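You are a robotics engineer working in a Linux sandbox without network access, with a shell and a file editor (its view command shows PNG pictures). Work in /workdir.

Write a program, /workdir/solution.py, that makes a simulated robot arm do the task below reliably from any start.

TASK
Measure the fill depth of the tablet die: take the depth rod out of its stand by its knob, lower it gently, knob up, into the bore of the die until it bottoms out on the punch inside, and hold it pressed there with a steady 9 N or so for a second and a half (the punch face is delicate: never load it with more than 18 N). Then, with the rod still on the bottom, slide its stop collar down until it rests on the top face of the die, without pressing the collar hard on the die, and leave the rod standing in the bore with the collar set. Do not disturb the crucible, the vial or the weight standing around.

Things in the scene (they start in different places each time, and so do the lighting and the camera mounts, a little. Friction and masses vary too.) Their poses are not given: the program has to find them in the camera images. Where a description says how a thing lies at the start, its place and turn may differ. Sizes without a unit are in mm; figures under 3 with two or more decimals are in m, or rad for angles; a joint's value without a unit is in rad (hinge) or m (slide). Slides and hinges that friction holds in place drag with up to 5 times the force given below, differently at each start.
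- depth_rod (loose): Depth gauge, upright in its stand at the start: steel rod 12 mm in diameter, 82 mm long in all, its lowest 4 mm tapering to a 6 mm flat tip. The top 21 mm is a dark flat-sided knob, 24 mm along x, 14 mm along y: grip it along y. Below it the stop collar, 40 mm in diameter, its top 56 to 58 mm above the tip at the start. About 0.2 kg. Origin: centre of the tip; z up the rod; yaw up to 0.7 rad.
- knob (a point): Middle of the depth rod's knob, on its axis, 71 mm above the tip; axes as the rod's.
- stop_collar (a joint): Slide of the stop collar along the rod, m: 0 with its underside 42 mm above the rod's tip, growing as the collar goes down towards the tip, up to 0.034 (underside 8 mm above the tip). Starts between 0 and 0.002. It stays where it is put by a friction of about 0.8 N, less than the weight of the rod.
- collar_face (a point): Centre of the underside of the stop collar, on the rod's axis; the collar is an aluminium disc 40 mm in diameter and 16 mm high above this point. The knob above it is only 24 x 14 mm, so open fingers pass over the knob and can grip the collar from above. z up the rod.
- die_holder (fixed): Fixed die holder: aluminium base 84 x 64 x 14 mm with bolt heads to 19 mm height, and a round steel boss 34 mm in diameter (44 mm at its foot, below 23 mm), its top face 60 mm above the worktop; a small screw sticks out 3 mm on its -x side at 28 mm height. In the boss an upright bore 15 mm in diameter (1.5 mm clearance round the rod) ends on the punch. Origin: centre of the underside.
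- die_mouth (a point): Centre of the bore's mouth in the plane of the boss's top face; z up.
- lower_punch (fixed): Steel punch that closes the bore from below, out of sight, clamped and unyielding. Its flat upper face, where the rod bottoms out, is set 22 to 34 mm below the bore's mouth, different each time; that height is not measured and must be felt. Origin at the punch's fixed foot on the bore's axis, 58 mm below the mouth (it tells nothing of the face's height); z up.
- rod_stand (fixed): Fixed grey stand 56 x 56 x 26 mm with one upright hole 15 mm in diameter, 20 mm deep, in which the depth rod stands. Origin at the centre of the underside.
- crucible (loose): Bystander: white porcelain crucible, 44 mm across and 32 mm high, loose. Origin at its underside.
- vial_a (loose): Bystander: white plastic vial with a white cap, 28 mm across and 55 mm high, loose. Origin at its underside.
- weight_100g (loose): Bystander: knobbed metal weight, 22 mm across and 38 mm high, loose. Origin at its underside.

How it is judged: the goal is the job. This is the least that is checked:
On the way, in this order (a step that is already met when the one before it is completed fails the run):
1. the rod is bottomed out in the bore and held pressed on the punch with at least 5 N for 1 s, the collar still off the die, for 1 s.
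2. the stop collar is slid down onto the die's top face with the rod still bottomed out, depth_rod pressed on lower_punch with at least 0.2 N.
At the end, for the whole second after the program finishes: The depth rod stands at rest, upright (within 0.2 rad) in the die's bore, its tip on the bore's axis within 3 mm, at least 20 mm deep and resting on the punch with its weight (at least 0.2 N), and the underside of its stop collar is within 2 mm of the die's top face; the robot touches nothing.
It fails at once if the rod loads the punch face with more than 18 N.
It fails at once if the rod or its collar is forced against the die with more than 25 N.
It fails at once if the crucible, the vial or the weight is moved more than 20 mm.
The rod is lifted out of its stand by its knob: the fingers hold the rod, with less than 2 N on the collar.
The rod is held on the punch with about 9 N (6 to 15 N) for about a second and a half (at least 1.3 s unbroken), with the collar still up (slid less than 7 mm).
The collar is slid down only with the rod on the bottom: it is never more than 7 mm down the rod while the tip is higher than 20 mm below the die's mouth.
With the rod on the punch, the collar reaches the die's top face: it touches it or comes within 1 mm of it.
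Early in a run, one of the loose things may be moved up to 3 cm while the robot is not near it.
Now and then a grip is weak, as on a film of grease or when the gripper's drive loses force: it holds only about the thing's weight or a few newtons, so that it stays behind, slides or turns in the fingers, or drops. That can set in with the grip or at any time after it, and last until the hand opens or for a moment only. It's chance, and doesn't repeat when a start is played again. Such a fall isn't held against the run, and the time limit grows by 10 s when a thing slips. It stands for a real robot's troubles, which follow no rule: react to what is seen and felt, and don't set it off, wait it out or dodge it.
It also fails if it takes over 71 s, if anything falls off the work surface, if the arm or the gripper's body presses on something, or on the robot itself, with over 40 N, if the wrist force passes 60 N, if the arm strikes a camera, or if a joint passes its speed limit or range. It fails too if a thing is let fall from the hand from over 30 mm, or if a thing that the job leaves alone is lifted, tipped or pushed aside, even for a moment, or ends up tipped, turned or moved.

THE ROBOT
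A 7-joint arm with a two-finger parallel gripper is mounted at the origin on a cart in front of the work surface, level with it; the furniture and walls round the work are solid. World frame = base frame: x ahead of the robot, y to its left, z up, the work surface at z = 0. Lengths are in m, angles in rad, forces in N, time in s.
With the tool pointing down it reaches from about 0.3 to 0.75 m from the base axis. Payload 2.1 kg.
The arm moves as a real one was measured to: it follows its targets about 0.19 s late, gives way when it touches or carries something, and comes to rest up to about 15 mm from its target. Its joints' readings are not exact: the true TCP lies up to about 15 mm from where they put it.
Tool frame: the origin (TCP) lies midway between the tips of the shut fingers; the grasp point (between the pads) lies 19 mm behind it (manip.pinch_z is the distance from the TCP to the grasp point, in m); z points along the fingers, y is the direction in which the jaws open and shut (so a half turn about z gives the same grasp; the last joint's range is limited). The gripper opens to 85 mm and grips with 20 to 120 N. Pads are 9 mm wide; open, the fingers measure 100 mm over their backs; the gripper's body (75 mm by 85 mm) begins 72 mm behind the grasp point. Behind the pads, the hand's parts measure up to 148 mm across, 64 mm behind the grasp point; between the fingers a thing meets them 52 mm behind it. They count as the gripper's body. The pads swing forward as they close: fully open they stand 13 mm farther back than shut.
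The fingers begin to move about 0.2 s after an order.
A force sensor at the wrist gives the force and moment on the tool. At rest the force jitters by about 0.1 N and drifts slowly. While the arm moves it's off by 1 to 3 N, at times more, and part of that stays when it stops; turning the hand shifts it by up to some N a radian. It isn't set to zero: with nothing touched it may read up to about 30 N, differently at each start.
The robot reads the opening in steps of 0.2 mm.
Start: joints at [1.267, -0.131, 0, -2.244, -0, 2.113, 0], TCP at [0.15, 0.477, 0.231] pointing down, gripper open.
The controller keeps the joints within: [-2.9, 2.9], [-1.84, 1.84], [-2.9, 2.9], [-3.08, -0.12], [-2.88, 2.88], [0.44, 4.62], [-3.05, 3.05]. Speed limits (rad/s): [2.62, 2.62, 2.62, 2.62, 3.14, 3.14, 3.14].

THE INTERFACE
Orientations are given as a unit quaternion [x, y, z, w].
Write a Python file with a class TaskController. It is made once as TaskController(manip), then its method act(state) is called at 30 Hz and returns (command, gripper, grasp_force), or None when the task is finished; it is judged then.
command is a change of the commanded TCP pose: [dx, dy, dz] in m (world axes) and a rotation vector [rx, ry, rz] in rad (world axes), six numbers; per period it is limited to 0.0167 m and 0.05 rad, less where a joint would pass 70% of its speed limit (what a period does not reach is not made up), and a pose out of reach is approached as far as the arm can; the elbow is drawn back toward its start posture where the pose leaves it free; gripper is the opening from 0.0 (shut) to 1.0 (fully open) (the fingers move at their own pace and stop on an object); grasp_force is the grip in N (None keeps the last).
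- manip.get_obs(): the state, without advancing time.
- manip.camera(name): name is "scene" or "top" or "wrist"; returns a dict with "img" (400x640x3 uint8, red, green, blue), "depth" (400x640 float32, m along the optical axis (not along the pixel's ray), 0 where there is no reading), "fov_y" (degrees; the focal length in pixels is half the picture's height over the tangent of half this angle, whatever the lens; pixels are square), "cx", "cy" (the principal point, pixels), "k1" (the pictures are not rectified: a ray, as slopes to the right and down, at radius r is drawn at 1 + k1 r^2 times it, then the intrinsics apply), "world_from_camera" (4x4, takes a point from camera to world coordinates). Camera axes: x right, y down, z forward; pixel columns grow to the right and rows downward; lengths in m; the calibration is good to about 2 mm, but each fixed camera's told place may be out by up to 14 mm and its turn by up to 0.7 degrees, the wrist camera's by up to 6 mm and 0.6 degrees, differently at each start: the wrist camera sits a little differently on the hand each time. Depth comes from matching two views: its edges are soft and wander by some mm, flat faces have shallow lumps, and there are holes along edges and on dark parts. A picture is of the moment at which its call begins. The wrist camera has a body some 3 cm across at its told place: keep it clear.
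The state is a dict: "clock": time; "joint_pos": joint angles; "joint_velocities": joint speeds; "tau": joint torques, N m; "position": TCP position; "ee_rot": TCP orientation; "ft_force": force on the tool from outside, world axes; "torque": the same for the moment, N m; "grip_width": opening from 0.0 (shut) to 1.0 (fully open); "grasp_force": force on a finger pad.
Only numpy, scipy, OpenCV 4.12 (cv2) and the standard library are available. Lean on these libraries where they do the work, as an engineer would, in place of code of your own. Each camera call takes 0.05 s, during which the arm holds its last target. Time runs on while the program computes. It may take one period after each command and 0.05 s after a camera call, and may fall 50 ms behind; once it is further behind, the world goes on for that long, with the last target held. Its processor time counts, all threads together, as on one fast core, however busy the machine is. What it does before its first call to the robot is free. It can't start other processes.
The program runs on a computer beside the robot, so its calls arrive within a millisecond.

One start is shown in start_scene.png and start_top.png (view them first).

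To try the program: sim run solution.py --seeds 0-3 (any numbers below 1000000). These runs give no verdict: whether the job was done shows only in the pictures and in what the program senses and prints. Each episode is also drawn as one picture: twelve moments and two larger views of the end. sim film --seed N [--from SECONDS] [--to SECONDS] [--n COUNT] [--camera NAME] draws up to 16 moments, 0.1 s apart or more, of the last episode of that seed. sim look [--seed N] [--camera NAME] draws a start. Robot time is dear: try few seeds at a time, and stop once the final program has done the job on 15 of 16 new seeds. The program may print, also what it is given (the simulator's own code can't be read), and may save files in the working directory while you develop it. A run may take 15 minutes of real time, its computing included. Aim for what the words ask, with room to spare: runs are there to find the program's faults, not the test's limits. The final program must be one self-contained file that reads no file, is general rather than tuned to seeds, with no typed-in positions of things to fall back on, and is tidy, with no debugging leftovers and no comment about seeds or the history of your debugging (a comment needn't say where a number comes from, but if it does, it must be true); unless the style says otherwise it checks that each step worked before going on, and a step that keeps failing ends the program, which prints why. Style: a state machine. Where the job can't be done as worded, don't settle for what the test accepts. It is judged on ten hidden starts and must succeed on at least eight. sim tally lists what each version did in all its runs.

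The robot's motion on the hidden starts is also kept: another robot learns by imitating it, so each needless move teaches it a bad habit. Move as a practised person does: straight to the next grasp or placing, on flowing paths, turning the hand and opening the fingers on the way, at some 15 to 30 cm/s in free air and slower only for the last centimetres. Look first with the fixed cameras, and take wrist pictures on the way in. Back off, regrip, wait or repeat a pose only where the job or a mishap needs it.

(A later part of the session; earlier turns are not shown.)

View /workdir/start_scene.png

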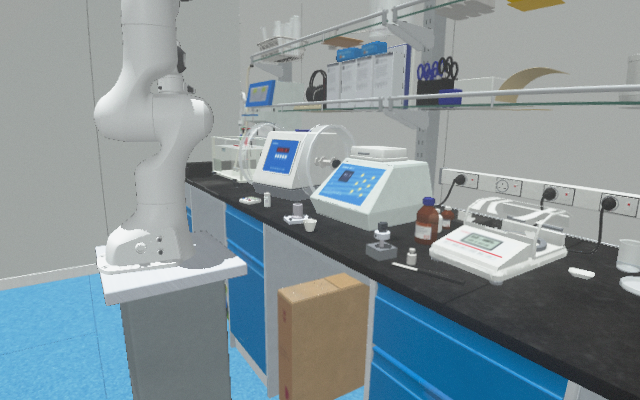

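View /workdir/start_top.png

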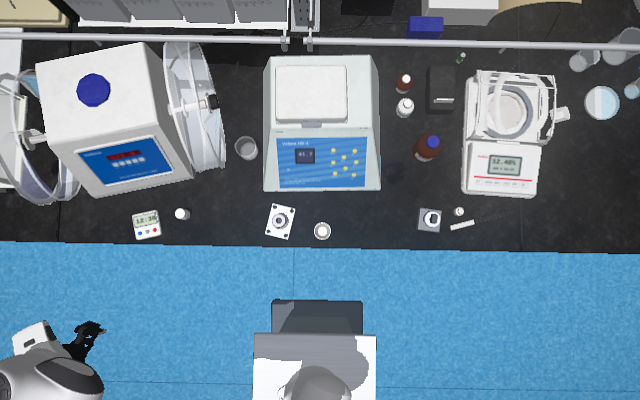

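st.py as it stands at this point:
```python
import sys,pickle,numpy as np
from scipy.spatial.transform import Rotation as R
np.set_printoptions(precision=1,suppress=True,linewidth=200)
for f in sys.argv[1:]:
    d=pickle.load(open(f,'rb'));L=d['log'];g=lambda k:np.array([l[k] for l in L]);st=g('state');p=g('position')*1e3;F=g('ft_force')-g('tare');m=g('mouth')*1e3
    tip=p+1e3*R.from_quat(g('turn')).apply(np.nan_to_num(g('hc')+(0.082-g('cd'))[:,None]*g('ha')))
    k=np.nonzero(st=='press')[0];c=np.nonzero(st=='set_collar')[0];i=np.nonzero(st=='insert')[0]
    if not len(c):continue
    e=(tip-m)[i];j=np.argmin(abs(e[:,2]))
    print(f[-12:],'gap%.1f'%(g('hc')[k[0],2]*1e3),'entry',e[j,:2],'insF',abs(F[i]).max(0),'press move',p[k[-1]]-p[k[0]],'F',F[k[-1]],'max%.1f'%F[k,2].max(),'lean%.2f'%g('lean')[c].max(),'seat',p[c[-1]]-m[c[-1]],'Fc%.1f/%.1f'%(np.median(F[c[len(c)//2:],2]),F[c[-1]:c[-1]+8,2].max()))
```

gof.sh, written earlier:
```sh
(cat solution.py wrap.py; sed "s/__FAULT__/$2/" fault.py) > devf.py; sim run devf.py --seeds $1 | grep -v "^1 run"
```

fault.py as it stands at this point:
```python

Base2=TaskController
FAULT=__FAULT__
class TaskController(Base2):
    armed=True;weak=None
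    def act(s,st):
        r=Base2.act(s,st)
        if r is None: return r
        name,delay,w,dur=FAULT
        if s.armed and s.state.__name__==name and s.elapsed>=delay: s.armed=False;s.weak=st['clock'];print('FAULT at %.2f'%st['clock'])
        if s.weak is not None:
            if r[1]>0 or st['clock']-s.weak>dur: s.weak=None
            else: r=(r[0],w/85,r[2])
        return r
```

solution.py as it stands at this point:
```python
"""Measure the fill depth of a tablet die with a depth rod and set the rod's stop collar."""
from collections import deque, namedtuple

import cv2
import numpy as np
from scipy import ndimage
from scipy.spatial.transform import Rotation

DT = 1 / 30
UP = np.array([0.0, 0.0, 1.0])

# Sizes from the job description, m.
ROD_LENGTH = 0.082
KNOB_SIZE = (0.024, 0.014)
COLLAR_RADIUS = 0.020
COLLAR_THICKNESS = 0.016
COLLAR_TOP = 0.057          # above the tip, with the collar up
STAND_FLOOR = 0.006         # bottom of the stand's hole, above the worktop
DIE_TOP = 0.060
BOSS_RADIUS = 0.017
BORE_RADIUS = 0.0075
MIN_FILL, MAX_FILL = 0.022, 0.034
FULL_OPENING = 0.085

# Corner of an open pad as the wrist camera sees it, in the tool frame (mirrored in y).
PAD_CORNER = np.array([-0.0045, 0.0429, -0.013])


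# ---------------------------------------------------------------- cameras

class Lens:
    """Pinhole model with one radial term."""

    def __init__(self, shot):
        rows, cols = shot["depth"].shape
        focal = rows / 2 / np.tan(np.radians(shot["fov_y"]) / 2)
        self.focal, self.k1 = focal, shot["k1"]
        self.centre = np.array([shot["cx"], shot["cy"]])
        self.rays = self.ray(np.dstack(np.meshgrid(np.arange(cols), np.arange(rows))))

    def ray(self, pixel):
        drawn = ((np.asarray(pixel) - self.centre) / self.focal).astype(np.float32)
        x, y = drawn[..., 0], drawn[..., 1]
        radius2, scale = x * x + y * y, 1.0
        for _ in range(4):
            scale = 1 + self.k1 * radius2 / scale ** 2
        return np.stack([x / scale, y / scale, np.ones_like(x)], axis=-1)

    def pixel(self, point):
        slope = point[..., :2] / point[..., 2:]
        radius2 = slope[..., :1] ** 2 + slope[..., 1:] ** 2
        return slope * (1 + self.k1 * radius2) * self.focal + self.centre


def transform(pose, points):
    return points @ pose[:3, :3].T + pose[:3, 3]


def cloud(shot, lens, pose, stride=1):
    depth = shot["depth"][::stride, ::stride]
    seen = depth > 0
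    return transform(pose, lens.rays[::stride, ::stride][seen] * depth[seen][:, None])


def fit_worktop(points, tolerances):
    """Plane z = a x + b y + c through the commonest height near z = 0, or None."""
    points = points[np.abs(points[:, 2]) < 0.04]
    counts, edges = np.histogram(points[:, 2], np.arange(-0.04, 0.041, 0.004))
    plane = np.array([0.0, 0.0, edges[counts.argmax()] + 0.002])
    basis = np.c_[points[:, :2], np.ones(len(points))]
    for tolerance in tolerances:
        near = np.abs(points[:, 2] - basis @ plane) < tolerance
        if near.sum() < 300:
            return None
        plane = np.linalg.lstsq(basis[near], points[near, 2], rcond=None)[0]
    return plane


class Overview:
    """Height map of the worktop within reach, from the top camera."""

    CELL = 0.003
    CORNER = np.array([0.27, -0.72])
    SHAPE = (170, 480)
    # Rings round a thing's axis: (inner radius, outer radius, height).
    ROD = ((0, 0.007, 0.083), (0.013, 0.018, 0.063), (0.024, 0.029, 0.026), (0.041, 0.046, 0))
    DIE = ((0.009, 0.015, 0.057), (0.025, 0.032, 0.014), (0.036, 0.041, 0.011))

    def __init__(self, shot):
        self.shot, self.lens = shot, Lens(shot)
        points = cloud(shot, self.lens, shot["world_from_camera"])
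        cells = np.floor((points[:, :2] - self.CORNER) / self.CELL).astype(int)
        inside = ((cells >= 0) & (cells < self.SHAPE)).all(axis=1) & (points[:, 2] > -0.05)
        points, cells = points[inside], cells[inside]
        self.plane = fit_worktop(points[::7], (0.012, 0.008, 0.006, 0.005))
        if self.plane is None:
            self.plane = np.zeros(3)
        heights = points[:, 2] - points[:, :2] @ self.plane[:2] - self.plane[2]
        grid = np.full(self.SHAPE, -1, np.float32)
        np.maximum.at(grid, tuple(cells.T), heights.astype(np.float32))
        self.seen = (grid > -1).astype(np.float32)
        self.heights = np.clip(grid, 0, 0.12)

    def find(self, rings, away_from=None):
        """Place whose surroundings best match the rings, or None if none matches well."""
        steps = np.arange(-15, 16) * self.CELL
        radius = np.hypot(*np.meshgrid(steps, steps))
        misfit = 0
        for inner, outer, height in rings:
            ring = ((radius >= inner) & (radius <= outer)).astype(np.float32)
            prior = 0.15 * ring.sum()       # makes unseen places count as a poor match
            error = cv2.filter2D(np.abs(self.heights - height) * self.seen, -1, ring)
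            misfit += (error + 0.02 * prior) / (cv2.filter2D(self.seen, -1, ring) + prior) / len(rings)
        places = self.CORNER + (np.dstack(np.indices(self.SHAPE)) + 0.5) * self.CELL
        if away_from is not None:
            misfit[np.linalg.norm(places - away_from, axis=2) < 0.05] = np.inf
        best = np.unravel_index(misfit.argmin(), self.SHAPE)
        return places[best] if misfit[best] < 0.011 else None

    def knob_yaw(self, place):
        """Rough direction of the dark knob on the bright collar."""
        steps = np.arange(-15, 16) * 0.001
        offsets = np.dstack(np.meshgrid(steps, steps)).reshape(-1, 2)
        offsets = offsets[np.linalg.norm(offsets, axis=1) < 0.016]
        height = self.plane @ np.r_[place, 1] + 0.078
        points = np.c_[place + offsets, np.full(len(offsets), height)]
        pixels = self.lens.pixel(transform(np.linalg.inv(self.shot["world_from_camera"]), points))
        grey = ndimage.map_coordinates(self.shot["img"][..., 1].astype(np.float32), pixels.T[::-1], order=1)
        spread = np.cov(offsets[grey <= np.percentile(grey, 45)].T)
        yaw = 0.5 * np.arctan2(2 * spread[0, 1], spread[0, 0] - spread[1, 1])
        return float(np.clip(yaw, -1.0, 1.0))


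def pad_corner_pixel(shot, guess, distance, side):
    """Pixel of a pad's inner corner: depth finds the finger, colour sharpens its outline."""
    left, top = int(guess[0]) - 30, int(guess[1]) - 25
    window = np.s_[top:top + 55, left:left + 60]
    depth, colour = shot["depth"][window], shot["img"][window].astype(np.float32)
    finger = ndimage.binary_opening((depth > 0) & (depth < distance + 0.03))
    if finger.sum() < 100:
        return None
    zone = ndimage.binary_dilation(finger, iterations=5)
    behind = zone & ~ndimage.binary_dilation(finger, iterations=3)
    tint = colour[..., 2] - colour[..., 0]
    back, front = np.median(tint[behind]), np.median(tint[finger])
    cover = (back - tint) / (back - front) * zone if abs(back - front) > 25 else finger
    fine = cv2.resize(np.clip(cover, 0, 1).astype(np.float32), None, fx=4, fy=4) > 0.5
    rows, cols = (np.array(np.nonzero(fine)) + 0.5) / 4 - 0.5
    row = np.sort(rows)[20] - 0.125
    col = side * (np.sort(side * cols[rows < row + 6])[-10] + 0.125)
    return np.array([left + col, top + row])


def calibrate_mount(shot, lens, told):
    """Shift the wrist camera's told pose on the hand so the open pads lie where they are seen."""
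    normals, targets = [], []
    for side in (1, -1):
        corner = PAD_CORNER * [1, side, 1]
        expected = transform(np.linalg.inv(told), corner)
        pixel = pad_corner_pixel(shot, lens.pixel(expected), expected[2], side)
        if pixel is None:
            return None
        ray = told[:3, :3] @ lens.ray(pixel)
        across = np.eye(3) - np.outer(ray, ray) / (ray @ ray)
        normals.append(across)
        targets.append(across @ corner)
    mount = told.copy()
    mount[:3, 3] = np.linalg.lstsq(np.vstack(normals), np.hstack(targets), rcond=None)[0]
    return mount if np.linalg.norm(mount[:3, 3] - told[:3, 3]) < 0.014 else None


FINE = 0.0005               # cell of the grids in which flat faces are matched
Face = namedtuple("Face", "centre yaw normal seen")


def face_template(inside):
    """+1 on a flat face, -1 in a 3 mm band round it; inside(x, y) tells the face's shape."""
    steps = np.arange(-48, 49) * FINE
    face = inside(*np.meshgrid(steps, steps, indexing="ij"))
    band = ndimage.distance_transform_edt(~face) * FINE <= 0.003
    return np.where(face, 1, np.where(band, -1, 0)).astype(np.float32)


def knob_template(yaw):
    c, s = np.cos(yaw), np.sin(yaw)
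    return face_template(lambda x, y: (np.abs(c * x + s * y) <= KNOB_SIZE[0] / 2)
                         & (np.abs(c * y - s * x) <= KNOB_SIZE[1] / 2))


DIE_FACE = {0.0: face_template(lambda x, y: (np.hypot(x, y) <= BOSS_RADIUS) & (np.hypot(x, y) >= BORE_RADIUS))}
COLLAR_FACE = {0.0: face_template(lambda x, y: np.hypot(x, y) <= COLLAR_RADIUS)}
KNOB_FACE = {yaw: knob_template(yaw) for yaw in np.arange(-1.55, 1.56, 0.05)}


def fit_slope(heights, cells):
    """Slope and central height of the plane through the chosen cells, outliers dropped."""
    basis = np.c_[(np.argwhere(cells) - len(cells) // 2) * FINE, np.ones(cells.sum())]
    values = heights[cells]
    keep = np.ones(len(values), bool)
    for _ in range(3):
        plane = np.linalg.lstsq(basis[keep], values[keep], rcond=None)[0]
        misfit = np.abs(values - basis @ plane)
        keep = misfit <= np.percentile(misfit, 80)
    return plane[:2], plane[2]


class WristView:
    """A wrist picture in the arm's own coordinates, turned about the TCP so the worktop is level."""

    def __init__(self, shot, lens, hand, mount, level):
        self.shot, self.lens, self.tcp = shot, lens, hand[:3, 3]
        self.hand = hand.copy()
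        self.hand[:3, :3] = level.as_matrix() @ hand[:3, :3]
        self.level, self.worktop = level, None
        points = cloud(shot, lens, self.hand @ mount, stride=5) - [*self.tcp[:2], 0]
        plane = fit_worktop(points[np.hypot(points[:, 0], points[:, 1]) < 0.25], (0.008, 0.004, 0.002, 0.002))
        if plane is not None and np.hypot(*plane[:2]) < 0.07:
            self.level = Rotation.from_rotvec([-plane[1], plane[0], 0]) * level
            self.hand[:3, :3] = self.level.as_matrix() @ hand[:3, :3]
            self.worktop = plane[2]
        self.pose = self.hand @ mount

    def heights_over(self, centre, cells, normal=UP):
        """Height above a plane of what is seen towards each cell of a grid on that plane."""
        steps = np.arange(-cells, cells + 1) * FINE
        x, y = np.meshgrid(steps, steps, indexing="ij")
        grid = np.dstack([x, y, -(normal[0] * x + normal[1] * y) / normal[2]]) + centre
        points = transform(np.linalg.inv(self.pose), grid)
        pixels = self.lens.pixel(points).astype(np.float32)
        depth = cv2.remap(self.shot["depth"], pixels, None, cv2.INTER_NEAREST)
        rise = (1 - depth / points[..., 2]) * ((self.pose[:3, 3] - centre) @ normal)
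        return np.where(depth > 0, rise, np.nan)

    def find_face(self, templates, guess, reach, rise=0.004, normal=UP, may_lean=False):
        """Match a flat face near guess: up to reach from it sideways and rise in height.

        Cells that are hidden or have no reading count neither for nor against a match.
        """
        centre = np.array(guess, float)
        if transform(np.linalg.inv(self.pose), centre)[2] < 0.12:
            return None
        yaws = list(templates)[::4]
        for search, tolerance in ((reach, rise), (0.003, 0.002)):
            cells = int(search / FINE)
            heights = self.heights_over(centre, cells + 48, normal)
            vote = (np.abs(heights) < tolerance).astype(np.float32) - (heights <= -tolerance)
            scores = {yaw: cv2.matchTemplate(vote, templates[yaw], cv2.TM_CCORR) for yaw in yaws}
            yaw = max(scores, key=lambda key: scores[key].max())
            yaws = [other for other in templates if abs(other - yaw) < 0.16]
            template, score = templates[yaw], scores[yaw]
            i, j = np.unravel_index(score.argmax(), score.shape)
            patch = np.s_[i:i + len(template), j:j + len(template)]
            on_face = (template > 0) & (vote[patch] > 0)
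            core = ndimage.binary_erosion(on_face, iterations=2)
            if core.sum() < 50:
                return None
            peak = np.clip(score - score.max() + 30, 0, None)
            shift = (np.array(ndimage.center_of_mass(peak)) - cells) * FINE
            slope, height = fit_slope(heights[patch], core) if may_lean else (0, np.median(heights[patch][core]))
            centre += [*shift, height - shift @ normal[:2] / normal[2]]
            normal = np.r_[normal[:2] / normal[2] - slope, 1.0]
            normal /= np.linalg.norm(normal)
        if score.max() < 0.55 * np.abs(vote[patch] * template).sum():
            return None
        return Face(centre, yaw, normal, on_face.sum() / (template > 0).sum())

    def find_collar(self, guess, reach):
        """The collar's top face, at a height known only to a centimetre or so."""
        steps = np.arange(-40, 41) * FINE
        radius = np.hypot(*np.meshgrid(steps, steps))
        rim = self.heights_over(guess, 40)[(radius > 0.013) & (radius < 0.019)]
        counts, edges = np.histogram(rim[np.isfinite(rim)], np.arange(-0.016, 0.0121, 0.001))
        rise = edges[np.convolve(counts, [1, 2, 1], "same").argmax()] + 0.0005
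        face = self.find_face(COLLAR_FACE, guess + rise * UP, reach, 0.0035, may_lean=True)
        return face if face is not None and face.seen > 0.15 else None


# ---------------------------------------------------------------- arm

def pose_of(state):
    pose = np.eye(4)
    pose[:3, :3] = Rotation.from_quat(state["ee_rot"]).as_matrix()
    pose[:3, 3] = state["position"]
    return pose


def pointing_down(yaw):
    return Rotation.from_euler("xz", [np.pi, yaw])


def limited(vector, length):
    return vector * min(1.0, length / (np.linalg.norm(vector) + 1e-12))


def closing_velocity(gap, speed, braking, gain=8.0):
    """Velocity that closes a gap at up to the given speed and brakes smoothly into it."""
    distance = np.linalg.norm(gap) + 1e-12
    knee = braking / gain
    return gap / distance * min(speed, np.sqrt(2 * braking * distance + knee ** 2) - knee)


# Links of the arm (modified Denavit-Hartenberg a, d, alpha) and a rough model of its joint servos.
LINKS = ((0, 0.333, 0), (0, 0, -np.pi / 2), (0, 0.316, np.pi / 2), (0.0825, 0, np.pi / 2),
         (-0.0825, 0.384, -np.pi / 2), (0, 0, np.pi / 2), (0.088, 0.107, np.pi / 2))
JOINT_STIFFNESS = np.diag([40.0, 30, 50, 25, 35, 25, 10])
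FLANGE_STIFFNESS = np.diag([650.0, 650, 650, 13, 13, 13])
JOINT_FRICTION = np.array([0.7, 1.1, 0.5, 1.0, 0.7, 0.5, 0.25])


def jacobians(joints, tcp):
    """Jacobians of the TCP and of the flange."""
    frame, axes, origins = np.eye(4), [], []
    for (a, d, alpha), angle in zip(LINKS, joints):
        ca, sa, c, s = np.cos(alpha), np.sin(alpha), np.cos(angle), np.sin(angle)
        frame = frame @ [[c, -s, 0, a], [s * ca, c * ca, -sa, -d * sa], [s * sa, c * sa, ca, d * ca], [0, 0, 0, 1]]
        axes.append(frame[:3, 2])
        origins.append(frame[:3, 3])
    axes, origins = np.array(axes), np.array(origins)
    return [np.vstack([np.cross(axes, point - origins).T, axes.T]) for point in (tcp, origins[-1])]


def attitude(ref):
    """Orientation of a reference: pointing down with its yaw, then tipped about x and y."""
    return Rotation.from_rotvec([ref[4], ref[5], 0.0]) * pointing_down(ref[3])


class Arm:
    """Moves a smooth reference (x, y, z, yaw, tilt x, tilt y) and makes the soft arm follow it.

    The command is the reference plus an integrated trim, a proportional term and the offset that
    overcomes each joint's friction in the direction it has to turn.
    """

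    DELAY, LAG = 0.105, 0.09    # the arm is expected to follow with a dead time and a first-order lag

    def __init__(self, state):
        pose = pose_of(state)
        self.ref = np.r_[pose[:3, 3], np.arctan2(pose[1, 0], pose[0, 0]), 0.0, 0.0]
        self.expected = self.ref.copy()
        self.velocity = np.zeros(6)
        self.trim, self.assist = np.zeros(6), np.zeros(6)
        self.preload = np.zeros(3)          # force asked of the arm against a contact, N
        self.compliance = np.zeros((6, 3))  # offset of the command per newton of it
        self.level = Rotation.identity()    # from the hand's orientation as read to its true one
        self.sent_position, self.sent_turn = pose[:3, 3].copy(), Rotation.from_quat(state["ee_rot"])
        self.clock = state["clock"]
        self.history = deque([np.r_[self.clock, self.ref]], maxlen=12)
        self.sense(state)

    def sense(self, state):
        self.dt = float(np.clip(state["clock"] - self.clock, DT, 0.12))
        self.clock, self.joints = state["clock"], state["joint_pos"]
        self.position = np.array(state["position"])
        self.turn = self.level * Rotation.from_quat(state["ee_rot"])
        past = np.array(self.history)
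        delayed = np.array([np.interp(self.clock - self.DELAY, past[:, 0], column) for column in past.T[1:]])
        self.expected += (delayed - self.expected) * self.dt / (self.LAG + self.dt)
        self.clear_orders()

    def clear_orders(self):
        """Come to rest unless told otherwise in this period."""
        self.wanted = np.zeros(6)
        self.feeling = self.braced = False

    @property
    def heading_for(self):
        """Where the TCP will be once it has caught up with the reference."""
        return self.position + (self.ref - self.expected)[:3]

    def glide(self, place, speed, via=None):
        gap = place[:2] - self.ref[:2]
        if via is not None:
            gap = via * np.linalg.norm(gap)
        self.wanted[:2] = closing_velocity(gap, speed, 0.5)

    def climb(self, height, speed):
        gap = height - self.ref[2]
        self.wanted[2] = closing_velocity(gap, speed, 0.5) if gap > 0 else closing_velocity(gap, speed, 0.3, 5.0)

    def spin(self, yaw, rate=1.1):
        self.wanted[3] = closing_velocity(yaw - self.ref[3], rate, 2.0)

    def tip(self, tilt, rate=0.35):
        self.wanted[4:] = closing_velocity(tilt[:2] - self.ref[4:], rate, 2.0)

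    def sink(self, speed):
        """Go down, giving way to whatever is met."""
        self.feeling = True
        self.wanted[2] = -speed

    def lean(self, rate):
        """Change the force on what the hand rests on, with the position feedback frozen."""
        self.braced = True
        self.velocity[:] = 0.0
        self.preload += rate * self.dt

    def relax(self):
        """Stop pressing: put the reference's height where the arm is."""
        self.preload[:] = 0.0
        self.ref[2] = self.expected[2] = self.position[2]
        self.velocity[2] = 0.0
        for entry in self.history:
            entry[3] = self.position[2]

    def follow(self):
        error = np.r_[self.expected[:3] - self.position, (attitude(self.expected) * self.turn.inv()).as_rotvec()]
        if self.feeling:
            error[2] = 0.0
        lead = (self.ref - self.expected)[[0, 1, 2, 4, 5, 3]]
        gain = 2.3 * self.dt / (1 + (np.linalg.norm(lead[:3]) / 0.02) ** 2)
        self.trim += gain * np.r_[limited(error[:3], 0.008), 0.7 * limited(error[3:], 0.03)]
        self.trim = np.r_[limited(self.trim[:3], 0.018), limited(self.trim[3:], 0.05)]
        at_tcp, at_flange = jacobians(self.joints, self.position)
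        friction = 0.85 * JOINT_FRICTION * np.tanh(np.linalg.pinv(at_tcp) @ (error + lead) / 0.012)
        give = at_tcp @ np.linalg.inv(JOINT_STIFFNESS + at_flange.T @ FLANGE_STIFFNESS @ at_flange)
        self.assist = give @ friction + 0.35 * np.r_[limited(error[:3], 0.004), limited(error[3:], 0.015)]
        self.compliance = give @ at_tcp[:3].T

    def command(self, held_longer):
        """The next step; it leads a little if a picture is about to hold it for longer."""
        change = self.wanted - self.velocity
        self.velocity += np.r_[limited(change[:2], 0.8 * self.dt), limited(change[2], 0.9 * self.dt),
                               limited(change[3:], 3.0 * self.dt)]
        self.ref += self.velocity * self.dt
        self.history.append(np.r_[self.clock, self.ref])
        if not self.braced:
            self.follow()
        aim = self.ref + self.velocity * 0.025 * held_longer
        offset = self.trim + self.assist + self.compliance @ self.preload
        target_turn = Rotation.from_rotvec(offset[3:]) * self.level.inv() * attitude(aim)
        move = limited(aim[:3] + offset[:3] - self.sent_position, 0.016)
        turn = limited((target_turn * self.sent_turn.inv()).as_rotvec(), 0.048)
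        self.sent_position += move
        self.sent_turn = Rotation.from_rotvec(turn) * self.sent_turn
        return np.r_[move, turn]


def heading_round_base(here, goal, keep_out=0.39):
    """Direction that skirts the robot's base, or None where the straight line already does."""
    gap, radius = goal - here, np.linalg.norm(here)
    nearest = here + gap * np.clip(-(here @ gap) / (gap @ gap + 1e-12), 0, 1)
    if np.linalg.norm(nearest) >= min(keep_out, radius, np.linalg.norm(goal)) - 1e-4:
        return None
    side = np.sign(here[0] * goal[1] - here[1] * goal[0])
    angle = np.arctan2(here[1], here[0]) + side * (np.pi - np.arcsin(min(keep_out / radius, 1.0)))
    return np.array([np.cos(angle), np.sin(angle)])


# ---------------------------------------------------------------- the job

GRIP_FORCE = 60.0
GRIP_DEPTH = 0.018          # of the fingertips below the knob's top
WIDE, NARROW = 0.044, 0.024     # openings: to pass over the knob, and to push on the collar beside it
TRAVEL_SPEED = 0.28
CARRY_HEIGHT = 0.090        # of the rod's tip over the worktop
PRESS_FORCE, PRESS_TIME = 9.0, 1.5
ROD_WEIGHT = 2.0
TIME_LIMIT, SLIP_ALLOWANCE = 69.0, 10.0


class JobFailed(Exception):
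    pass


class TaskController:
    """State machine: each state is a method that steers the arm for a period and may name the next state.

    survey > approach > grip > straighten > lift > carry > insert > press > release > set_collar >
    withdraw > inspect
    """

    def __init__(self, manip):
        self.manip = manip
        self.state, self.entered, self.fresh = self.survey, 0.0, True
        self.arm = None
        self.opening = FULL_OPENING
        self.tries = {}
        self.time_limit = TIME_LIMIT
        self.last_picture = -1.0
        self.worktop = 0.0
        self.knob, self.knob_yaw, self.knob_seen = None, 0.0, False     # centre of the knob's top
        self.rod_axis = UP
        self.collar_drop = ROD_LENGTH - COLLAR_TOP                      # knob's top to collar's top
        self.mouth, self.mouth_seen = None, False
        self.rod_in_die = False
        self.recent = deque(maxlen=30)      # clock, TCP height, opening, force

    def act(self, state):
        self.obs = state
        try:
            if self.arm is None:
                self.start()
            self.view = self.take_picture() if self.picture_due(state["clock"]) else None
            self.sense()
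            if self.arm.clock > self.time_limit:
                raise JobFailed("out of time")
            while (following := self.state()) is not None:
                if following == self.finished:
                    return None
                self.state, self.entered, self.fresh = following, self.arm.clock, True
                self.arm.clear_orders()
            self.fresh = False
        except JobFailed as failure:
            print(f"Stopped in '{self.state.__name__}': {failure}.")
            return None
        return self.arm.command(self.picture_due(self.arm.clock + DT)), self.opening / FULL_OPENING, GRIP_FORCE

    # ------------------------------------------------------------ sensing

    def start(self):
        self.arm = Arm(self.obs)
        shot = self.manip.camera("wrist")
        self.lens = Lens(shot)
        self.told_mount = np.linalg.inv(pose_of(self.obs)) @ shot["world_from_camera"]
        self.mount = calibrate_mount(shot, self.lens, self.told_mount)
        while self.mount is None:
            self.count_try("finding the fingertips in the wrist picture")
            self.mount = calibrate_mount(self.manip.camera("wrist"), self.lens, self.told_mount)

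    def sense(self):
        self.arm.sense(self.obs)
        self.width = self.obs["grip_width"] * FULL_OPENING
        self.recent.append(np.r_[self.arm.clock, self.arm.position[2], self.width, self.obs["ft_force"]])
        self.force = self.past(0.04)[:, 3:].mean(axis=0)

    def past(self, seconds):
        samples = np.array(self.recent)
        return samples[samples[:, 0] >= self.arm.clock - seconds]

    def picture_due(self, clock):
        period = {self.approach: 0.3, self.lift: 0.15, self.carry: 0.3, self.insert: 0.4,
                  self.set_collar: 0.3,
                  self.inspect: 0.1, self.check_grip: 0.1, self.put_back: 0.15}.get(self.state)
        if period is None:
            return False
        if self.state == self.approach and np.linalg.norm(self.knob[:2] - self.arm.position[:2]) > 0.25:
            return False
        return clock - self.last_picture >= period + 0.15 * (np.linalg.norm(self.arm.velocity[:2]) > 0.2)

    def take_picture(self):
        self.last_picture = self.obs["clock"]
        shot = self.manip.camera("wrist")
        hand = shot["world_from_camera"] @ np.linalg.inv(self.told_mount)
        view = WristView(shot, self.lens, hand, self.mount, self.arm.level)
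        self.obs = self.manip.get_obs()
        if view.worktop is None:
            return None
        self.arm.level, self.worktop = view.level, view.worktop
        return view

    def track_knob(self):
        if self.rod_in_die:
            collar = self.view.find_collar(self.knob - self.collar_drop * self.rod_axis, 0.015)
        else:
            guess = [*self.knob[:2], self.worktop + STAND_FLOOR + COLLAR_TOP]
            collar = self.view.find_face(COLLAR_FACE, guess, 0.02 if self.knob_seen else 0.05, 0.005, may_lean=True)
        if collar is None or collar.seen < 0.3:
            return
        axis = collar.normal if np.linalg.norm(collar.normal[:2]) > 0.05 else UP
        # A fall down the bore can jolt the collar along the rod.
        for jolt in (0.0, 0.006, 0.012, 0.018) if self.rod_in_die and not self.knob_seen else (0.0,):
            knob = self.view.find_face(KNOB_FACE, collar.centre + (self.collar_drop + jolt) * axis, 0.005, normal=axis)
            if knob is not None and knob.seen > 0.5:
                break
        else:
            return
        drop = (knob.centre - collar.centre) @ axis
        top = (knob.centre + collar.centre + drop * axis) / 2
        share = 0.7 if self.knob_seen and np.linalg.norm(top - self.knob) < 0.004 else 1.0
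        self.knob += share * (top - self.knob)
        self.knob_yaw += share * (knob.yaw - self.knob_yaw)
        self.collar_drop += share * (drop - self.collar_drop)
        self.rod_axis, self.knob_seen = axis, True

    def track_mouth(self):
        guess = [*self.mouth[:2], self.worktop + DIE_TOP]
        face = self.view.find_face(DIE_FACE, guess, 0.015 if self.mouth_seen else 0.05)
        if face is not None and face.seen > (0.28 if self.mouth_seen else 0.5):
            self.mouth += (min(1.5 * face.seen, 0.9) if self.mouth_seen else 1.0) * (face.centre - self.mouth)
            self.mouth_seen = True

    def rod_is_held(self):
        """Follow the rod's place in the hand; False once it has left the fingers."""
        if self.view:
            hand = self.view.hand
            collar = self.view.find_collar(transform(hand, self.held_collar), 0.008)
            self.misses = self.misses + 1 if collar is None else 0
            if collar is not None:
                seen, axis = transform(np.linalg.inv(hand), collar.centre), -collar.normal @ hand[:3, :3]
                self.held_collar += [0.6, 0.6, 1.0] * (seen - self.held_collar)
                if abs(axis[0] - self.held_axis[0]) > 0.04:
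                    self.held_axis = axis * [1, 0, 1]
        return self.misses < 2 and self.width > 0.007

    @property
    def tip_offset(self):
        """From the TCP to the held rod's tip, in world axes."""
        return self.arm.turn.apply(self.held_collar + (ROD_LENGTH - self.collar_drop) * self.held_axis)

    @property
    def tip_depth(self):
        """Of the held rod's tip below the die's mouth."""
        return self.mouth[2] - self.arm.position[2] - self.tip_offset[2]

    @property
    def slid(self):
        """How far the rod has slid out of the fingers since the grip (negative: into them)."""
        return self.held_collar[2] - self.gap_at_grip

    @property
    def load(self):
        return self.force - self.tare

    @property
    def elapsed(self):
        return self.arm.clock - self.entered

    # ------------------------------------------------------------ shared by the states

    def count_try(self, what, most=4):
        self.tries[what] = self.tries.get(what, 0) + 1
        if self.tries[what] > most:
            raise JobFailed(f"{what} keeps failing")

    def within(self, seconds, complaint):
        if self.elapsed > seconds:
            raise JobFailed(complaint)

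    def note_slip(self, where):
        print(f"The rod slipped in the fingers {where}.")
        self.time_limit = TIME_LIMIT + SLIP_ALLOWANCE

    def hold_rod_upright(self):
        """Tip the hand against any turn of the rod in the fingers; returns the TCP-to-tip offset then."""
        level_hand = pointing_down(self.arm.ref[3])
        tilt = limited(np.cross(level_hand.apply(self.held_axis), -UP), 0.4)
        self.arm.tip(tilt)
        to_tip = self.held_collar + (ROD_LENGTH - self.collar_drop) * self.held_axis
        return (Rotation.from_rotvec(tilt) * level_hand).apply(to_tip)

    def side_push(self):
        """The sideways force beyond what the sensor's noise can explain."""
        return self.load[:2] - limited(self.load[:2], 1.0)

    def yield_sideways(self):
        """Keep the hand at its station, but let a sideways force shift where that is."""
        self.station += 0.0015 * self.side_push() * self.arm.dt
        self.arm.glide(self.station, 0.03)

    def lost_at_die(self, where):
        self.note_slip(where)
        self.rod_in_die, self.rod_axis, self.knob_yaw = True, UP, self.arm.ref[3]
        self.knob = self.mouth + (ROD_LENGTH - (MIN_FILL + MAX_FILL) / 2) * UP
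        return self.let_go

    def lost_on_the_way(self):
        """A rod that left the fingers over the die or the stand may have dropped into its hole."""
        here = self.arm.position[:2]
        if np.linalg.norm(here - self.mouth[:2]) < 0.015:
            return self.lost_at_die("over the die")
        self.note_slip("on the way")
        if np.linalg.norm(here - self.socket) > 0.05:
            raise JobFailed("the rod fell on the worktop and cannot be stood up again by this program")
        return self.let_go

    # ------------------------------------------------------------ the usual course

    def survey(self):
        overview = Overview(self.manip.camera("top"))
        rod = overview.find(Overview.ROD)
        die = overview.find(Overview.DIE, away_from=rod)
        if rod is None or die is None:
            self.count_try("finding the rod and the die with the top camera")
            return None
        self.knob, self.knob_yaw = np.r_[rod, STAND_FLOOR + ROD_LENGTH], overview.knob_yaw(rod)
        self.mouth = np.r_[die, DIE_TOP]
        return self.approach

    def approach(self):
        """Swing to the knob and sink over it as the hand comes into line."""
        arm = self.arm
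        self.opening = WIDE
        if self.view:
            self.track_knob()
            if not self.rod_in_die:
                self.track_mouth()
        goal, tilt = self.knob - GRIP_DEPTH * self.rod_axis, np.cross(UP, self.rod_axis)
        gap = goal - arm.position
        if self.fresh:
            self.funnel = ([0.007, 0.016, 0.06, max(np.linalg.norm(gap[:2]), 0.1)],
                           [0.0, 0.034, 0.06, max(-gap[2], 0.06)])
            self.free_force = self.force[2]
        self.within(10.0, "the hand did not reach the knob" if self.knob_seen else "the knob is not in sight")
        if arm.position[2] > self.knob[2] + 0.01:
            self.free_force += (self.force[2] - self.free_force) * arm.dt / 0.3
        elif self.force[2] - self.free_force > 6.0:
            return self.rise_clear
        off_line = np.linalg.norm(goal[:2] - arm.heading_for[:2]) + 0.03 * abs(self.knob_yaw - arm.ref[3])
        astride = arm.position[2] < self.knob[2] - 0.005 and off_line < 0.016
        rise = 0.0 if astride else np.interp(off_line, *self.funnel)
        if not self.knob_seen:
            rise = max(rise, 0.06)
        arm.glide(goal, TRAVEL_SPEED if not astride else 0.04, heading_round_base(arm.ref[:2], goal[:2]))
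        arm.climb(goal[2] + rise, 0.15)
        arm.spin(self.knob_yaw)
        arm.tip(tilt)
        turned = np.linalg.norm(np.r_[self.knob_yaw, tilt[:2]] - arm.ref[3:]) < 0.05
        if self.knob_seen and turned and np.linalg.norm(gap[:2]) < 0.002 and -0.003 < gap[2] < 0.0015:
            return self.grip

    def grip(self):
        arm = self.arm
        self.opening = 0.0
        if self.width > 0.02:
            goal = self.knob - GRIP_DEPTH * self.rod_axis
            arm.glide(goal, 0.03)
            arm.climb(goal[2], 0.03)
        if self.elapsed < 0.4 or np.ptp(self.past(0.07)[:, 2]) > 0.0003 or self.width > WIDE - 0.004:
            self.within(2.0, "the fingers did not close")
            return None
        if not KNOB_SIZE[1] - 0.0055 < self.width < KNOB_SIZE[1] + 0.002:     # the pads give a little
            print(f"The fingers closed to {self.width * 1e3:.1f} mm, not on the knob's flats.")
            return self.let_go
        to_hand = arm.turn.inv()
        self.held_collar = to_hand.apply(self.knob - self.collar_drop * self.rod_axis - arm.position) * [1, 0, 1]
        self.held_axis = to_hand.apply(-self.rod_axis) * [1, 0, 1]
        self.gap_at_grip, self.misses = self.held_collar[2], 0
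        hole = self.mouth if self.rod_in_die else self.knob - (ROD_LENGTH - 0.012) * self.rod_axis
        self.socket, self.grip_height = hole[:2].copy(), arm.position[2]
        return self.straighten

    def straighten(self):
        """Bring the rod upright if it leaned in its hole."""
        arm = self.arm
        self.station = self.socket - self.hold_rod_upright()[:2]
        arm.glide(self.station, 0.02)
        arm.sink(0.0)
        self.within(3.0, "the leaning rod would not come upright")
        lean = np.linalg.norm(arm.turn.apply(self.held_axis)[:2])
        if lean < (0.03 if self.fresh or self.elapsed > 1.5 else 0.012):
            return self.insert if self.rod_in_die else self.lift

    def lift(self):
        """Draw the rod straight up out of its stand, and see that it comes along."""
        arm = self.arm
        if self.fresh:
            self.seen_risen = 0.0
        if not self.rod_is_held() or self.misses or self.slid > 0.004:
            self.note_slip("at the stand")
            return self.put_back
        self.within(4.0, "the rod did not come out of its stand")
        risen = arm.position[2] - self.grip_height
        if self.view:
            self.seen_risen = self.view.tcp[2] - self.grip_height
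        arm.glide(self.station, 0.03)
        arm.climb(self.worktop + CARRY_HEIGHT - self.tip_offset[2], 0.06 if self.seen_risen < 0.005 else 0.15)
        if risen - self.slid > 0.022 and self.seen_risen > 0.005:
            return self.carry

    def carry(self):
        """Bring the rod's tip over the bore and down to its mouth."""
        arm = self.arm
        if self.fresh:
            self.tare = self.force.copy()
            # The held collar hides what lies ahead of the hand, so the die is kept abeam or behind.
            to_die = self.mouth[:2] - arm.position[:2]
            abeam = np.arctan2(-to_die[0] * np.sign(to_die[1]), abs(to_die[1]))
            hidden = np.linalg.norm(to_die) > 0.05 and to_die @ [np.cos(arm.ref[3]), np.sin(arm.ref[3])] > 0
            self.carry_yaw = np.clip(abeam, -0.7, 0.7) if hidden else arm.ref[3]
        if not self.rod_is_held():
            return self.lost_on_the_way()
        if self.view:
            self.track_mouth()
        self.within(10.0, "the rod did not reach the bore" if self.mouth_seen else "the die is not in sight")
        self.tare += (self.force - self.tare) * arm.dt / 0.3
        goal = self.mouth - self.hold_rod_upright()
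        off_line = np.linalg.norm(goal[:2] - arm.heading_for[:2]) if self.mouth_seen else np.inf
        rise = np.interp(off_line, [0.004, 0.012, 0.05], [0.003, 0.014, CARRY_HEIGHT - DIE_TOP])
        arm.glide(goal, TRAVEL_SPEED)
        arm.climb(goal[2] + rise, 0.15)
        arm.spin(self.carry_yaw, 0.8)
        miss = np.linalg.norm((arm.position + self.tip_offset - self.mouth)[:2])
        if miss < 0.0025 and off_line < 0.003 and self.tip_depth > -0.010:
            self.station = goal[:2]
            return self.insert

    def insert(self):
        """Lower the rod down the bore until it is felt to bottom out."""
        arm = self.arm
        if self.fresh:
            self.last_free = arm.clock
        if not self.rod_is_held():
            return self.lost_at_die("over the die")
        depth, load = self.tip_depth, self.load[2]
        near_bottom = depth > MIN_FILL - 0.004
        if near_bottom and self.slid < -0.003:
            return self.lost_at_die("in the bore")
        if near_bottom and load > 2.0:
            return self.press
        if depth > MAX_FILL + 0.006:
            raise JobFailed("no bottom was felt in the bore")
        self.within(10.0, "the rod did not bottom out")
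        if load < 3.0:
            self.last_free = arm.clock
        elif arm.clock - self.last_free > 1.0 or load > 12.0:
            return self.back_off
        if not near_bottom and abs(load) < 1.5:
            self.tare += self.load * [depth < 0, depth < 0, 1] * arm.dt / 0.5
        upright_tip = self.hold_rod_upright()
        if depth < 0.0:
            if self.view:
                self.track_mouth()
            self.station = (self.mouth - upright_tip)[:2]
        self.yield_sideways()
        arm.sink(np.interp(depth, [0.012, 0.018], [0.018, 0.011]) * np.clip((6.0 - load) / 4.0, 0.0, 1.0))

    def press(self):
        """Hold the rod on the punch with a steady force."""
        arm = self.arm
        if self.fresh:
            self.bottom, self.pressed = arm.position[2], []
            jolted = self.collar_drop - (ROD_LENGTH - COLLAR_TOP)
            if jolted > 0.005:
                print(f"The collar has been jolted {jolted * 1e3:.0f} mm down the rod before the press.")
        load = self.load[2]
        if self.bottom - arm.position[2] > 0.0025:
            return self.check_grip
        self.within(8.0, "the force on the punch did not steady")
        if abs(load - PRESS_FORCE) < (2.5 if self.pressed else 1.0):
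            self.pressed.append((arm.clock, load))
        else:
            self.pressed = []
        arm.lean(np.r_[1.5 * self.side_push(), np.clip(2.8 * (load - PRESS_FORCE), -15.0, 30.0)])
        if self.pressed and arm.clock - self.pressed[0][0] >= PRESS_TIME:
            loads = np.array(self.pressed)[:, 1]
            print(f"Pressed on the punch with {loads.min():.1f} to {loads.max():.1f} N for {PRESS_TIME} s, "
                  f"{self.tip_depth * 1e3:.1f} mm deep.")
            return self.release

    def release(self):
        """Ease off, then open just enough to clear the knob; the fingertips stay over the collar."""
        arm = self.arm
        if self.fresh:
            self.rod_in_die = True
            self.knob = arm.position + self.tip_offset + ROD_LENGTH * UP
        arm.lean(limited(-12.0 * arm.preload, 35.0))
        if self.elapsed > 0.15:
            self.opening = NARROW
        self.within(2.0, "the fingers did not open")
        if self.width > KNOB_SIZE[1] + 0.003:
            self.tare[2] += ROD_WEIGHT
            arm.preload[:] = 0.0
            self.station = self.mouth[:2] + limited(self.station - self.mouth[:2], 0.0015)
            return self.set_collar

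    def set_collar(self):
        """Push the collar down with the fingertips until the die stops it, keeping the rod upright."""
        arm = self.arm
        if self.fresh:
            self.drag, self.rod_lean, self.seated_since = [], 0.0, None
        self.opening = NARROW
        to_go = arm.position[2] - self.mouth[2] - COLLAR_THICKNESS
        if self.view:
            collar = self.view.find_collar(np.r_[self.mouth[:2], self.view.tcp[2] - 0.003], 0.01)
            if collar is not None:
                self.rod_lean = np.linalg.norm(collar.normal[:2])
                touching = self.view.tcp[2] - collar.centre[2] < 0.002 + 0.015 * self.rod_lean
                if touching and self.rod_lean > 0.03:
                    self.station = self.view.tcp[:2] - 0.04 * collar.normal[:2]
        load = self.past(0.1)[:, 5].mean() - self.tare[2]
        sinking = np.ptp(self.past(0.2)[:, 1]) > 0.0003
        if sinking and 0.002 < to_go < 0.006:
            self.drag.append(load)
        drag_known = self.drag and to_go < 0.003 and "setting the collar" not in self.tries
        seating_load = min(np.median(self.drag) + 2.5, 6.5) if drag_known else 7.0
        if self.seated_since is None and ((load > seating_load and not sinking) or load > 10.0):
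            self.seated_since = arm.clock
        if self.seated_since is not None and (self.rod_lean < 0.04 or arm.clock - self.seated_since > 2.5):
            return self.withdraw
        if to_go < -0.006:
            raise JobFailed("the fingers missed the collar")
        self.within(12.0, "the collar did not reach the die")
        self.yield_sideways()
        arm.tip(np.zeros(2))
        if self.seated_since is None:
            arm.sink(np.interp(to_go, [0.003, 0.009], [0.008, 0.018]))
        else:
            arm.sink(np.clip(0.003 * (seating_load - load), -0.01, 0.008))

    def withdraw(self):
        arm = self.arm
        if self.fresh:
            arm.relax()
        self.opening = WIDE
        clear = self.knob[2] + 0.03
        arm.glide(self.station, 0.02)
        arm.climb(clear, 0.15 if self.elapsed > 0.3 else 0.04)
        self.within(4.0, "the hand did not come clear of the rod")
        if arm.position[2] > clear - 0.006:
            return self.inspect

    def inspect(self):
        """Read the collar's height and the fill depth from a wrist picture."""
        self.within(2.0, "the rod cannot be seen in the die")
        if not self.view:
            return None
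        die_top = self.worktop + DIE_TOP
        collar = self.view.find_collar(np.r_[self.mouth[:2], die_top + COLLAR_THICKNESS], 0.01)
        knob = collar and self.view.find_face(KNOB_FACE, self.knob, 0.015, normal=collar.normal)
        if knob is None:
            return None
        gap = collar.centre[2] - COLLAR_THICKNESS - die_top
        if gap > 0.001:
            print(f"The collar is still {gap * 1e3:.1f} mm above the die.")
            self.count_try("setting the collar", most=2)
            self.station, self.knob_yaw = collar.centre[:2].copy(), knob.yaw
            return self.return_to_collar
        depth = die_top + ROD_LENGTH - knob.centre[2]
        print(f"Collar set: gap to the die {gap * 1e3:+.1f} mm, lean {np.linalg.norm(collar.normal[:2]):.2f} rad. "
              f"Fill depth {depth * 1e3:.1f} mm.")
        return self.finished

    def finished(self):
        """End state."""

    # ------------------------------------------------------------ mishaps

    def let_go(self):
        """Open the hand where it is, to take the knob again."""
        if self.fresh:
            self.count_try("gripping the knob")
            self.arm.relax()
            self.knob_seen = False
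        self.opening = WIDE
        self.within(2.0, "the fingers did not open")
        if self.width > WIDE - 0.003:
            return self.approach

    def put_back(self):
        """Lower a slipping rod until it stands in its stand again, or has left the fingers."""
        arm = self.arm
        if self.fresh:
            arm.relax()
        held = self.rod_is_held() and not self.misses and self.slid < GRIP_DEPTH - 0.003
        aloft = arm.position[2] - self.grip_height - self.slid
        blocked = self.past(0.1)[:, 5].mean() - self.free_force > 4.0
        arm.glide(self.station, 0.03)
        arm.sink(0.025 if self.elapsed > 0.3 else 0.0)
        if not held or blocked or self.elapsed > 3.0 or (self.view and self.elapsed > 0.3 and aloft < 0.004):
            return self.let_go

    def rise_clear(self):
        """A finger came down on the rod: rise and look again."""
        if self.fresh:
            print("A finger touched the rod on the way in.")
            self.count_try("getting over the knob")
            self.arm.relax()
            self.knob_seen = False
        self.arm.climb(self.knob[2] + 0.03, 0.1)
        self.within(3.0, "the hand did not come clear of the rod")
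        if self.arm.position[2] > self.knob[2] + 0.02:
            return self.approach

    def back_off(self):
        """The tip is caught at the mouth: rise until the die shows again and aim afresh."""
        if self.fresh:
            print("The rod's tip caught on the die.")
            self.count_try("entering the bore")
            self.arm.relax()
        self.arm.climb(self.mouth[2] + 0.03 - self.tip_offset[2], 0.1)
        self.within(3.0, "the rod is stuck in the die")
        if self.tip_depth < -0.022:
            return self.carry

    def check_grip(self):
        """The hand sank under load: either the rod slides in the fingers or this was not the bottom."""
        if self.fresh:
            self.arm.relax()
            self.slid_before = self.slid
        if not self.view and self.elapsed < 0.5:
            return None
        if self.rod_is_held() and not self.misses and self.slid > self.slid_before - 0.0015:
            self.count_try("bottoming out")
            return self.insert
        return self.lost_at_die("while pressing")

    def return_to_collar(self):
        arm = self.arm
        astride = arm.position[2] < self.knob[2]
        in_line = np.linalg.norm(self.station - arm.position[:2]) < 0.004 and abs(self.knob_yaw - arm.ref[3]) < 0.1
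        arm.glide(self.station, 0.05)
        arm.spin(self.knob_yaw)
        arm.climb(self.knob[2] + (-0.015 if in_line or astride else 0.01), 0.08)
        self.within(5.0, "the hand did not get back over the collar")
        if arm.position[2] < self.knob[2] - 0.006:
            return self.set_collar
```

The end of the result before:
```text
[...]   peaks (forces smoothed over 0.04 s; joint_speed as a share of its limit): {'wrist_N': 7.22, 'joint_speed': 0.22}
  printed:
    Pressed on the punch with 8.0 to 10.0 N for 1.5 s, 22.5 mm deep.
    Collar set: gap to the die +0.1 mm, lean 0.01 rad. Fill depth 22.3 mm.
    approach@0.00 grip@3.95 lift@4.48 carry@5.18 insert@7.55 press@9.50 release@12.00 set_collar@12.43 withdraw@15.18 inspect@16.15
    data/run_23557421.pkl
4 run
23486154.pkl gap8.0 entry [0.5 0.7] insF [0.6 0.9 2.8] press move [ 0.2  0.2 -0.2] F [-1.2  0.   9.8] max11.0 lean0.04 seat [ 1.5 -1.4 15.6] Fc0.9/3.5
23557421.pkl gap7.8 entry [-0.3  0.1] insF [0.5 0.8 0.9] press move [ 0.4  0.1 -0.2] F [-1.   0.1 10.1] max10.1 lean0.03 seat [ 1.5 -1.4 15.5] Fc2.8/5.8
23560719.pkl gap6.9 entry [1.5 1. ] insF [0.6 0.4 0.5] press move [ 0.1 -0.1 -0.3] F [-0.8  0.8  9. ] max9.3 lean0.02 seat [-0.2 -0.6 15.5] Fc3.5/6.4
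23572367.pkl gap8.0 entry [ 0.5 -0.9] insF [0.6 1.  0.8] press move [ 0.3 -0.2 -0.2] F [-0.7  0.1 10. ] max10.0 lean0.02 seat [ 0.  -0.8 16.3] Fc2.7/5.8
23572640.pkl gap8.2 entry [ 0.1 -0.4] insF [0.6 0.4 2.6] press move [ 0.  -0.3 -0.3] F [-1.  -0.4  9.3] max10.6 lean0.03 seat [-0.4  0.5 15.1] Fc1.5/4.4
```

```bash
cd /workdir; python3 - <<'E'
s=open('solution.py').read()
def rep(a,b,n=1):
    global s
    assert s.count(a)==n,(a,s.count(a))
    s=s.replace(a,b)
rep("min(np.median(self.drag) + 2.5, 6.5)","min(np.median(self.drag) + 1.7, 6.5)")
rep("(2.5 if self.pressed else 1.0)","(2.8 if self.pressed else 1.2)")
open('solution.py','w').write(s)
s=open('fault.py').read()
rep("        if s.weak is not None:","""        if w<0 and s.weak is not None:
            s.weak=None;s.mouth[1]+=0.0065;s.last_picture=st['clock']+1.0
        if s.weak is not None:""")
open('fault.py','w').write(s)
E
rm data/run_*; sh gof.sh 11 "('grip',0,14.6,99)"; sh gof.sh 18 "('lift',0.15,14.3,0.12)"; sh gof.sh 12 "('press',0.9,13.95,99)";  sh gof.sh 19 "('carry',2.1,-1,0)"; python3 st.py data/run_*
```

```text
seed 11: ran (19.1 s, 0.07 s of it while the program computed)
  peaks (forces smoothed over 0.04 s; joint_speed as a share of its limit): {'wrist_N': 7.67, 'joint_speed': 0.39}
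  printed:
    FAULT at 3.42
    The rod slipped in the fingers at the stand.
    Pressed on the punch with 7.9 to 9.6 N for 1.5 s, 26.6 mm deep.
    Collar set: gap to the die +0.0 mm, lean 0.00 rad. Fill depth 26.2 mm.
    approach@0.00 grip@3.47 lift@3.97 put_back@4.57 let_go@4.75 approach@5.15 grip@5.97 lift@6.50 carry@7.17 insert@9.08 press@11.48 release@13.88 set_collar@14.32 withdraw@16.72 inspect@17.65
    data/run_23689534.pkl
seed 11 drawn, picture: /workdir/pics/film_30_11.png
seed 18: ran (21.64 s, 0.06 s of it while the program computed)
  peaks (forces smoothed over 0.04 s; joint_speed as a share of its limit): {'wrist_N': 7.56, 'joint_speed': 0.22}
  printed:
    FAULT at 3.70
    The rod slipped in the fingers at the stand.
    Pressed on the punch with 7.9 to 9.8 N for 1.5 s, 23.3 mm deep.
    Collar set: gap to the die +0.1 mm, lean 0.01 rad. Fill depth 23.3 mm.
    approach@0.00 grip@2.98 lift@3.52 put_back@4.12 let_go@4.82 approach@5.25 grip@7.37 straighten@7.90 lift@8.87 carry@9.58 insert@11.98 press@14.07 release@16.47 set_collar@16.90 withdraw@19.27 inspect@20.20
    data/run_23783438.pkl
seed 18 drawn, picture: /workdir/pics/film_31_18.png
seed 12: ran (19.53 s, 0.12 s of it while the program computed)
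  peaks (forces smoothed over 0.04 s; joint_speed as a share of its limit): {'wrist_N': 6.75, 'joint_speed': 0.19}
  printed:
    FAULT at 10.52
    The rod slipped in the fingers while pressing.
    Pressed on the punch with 7.8 to 9.1 N for 1.5 s, 32.5 mm deep.
    Collar set: gap to the die +0.1 mm, lean 0.00 rad. Fill depth 32.9 mm.
    approach@0.00 grip@3.20 lift@3.73 carry@4.43 insert@6.60 press@9.62 check_grip@10.92 let_go@11.00 approach@11.40 grip@11.68 insert@12.22 press@12.82 release@15.08 set_collar@15.52 withdraw@17.18 inspect@18.08
    data/run_23851560.pkl
seed 12 drawn, picture: /workdir/pics/film_32_12.png
seed 19: ran (20.13 s, 0.2 s of it while the program computed)
  peaks (forces smoothed over 0.04 s; joint_speed as a share of its limit): {'wrist_N': 8.58, 'joint_speed': 0.18}
  printed:
    FAULT at 6.93
    The rod's tip caught on the die.
    Pressed on the punch with 7.8 to 9.2 N for 1.5 s, 29.6 mm deep.
    Collar set: gap to the die -0.2 mm, lean 0.00 rad. Fill depth 29.5 mm.
    approach@0.00 grip@3.58 lift@4.12 carry@4.82 insert@7.30 back_off@9.10 carry@9.67 insert@10.27 press@12.98 release@15.38 set_collar@15.82 withdraw@17.80 inspect@18.70
    data/run_23930415.pkl
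seed 19 drawn, picture: /workdir/pics/film_33_19.png
23689534.pkl gap7.8 entry [0.2 0.3] insF [0.8 0.8 3.6] press move [ 0.1  0.2 -0.3] F [-0.6  0.3  9.6] max9.7 lean0.02 seat [-0.6 -0.6 16. ] Fc3.9/6.0
23783438.pkl gap10.0 entry [ 0.6 -0.8] insF [0.9 0.9 0.6] press move [ 0.2 -0.2 -0.3] F [-0.6 -0.2  9.8] max9.8 lean0.03 seat [ 0.  -0.6 16.2] Fc2.7/4.9
23851560.pkl gap8.4 entry [ 0.6 -1.1] insF [0.7 1.5 3.2] press move [ 0.6 -1.3 -0.8] F [-1.  -0.4  9. ] max9.1 lean0.04 seat [ 1.9  0.2 16.7] Fc2.5/5.1
23930415.pkl gap7.4 entry [-0.7  0.4] insF [1.3 1.4 7.8] press move [-0.2 -0.  -0.3] F [ 0.1 -0.9  9.2] max9.2 lean0.03 seat [-0.5 -0.5 15. ] Fc1.0/3.1
```

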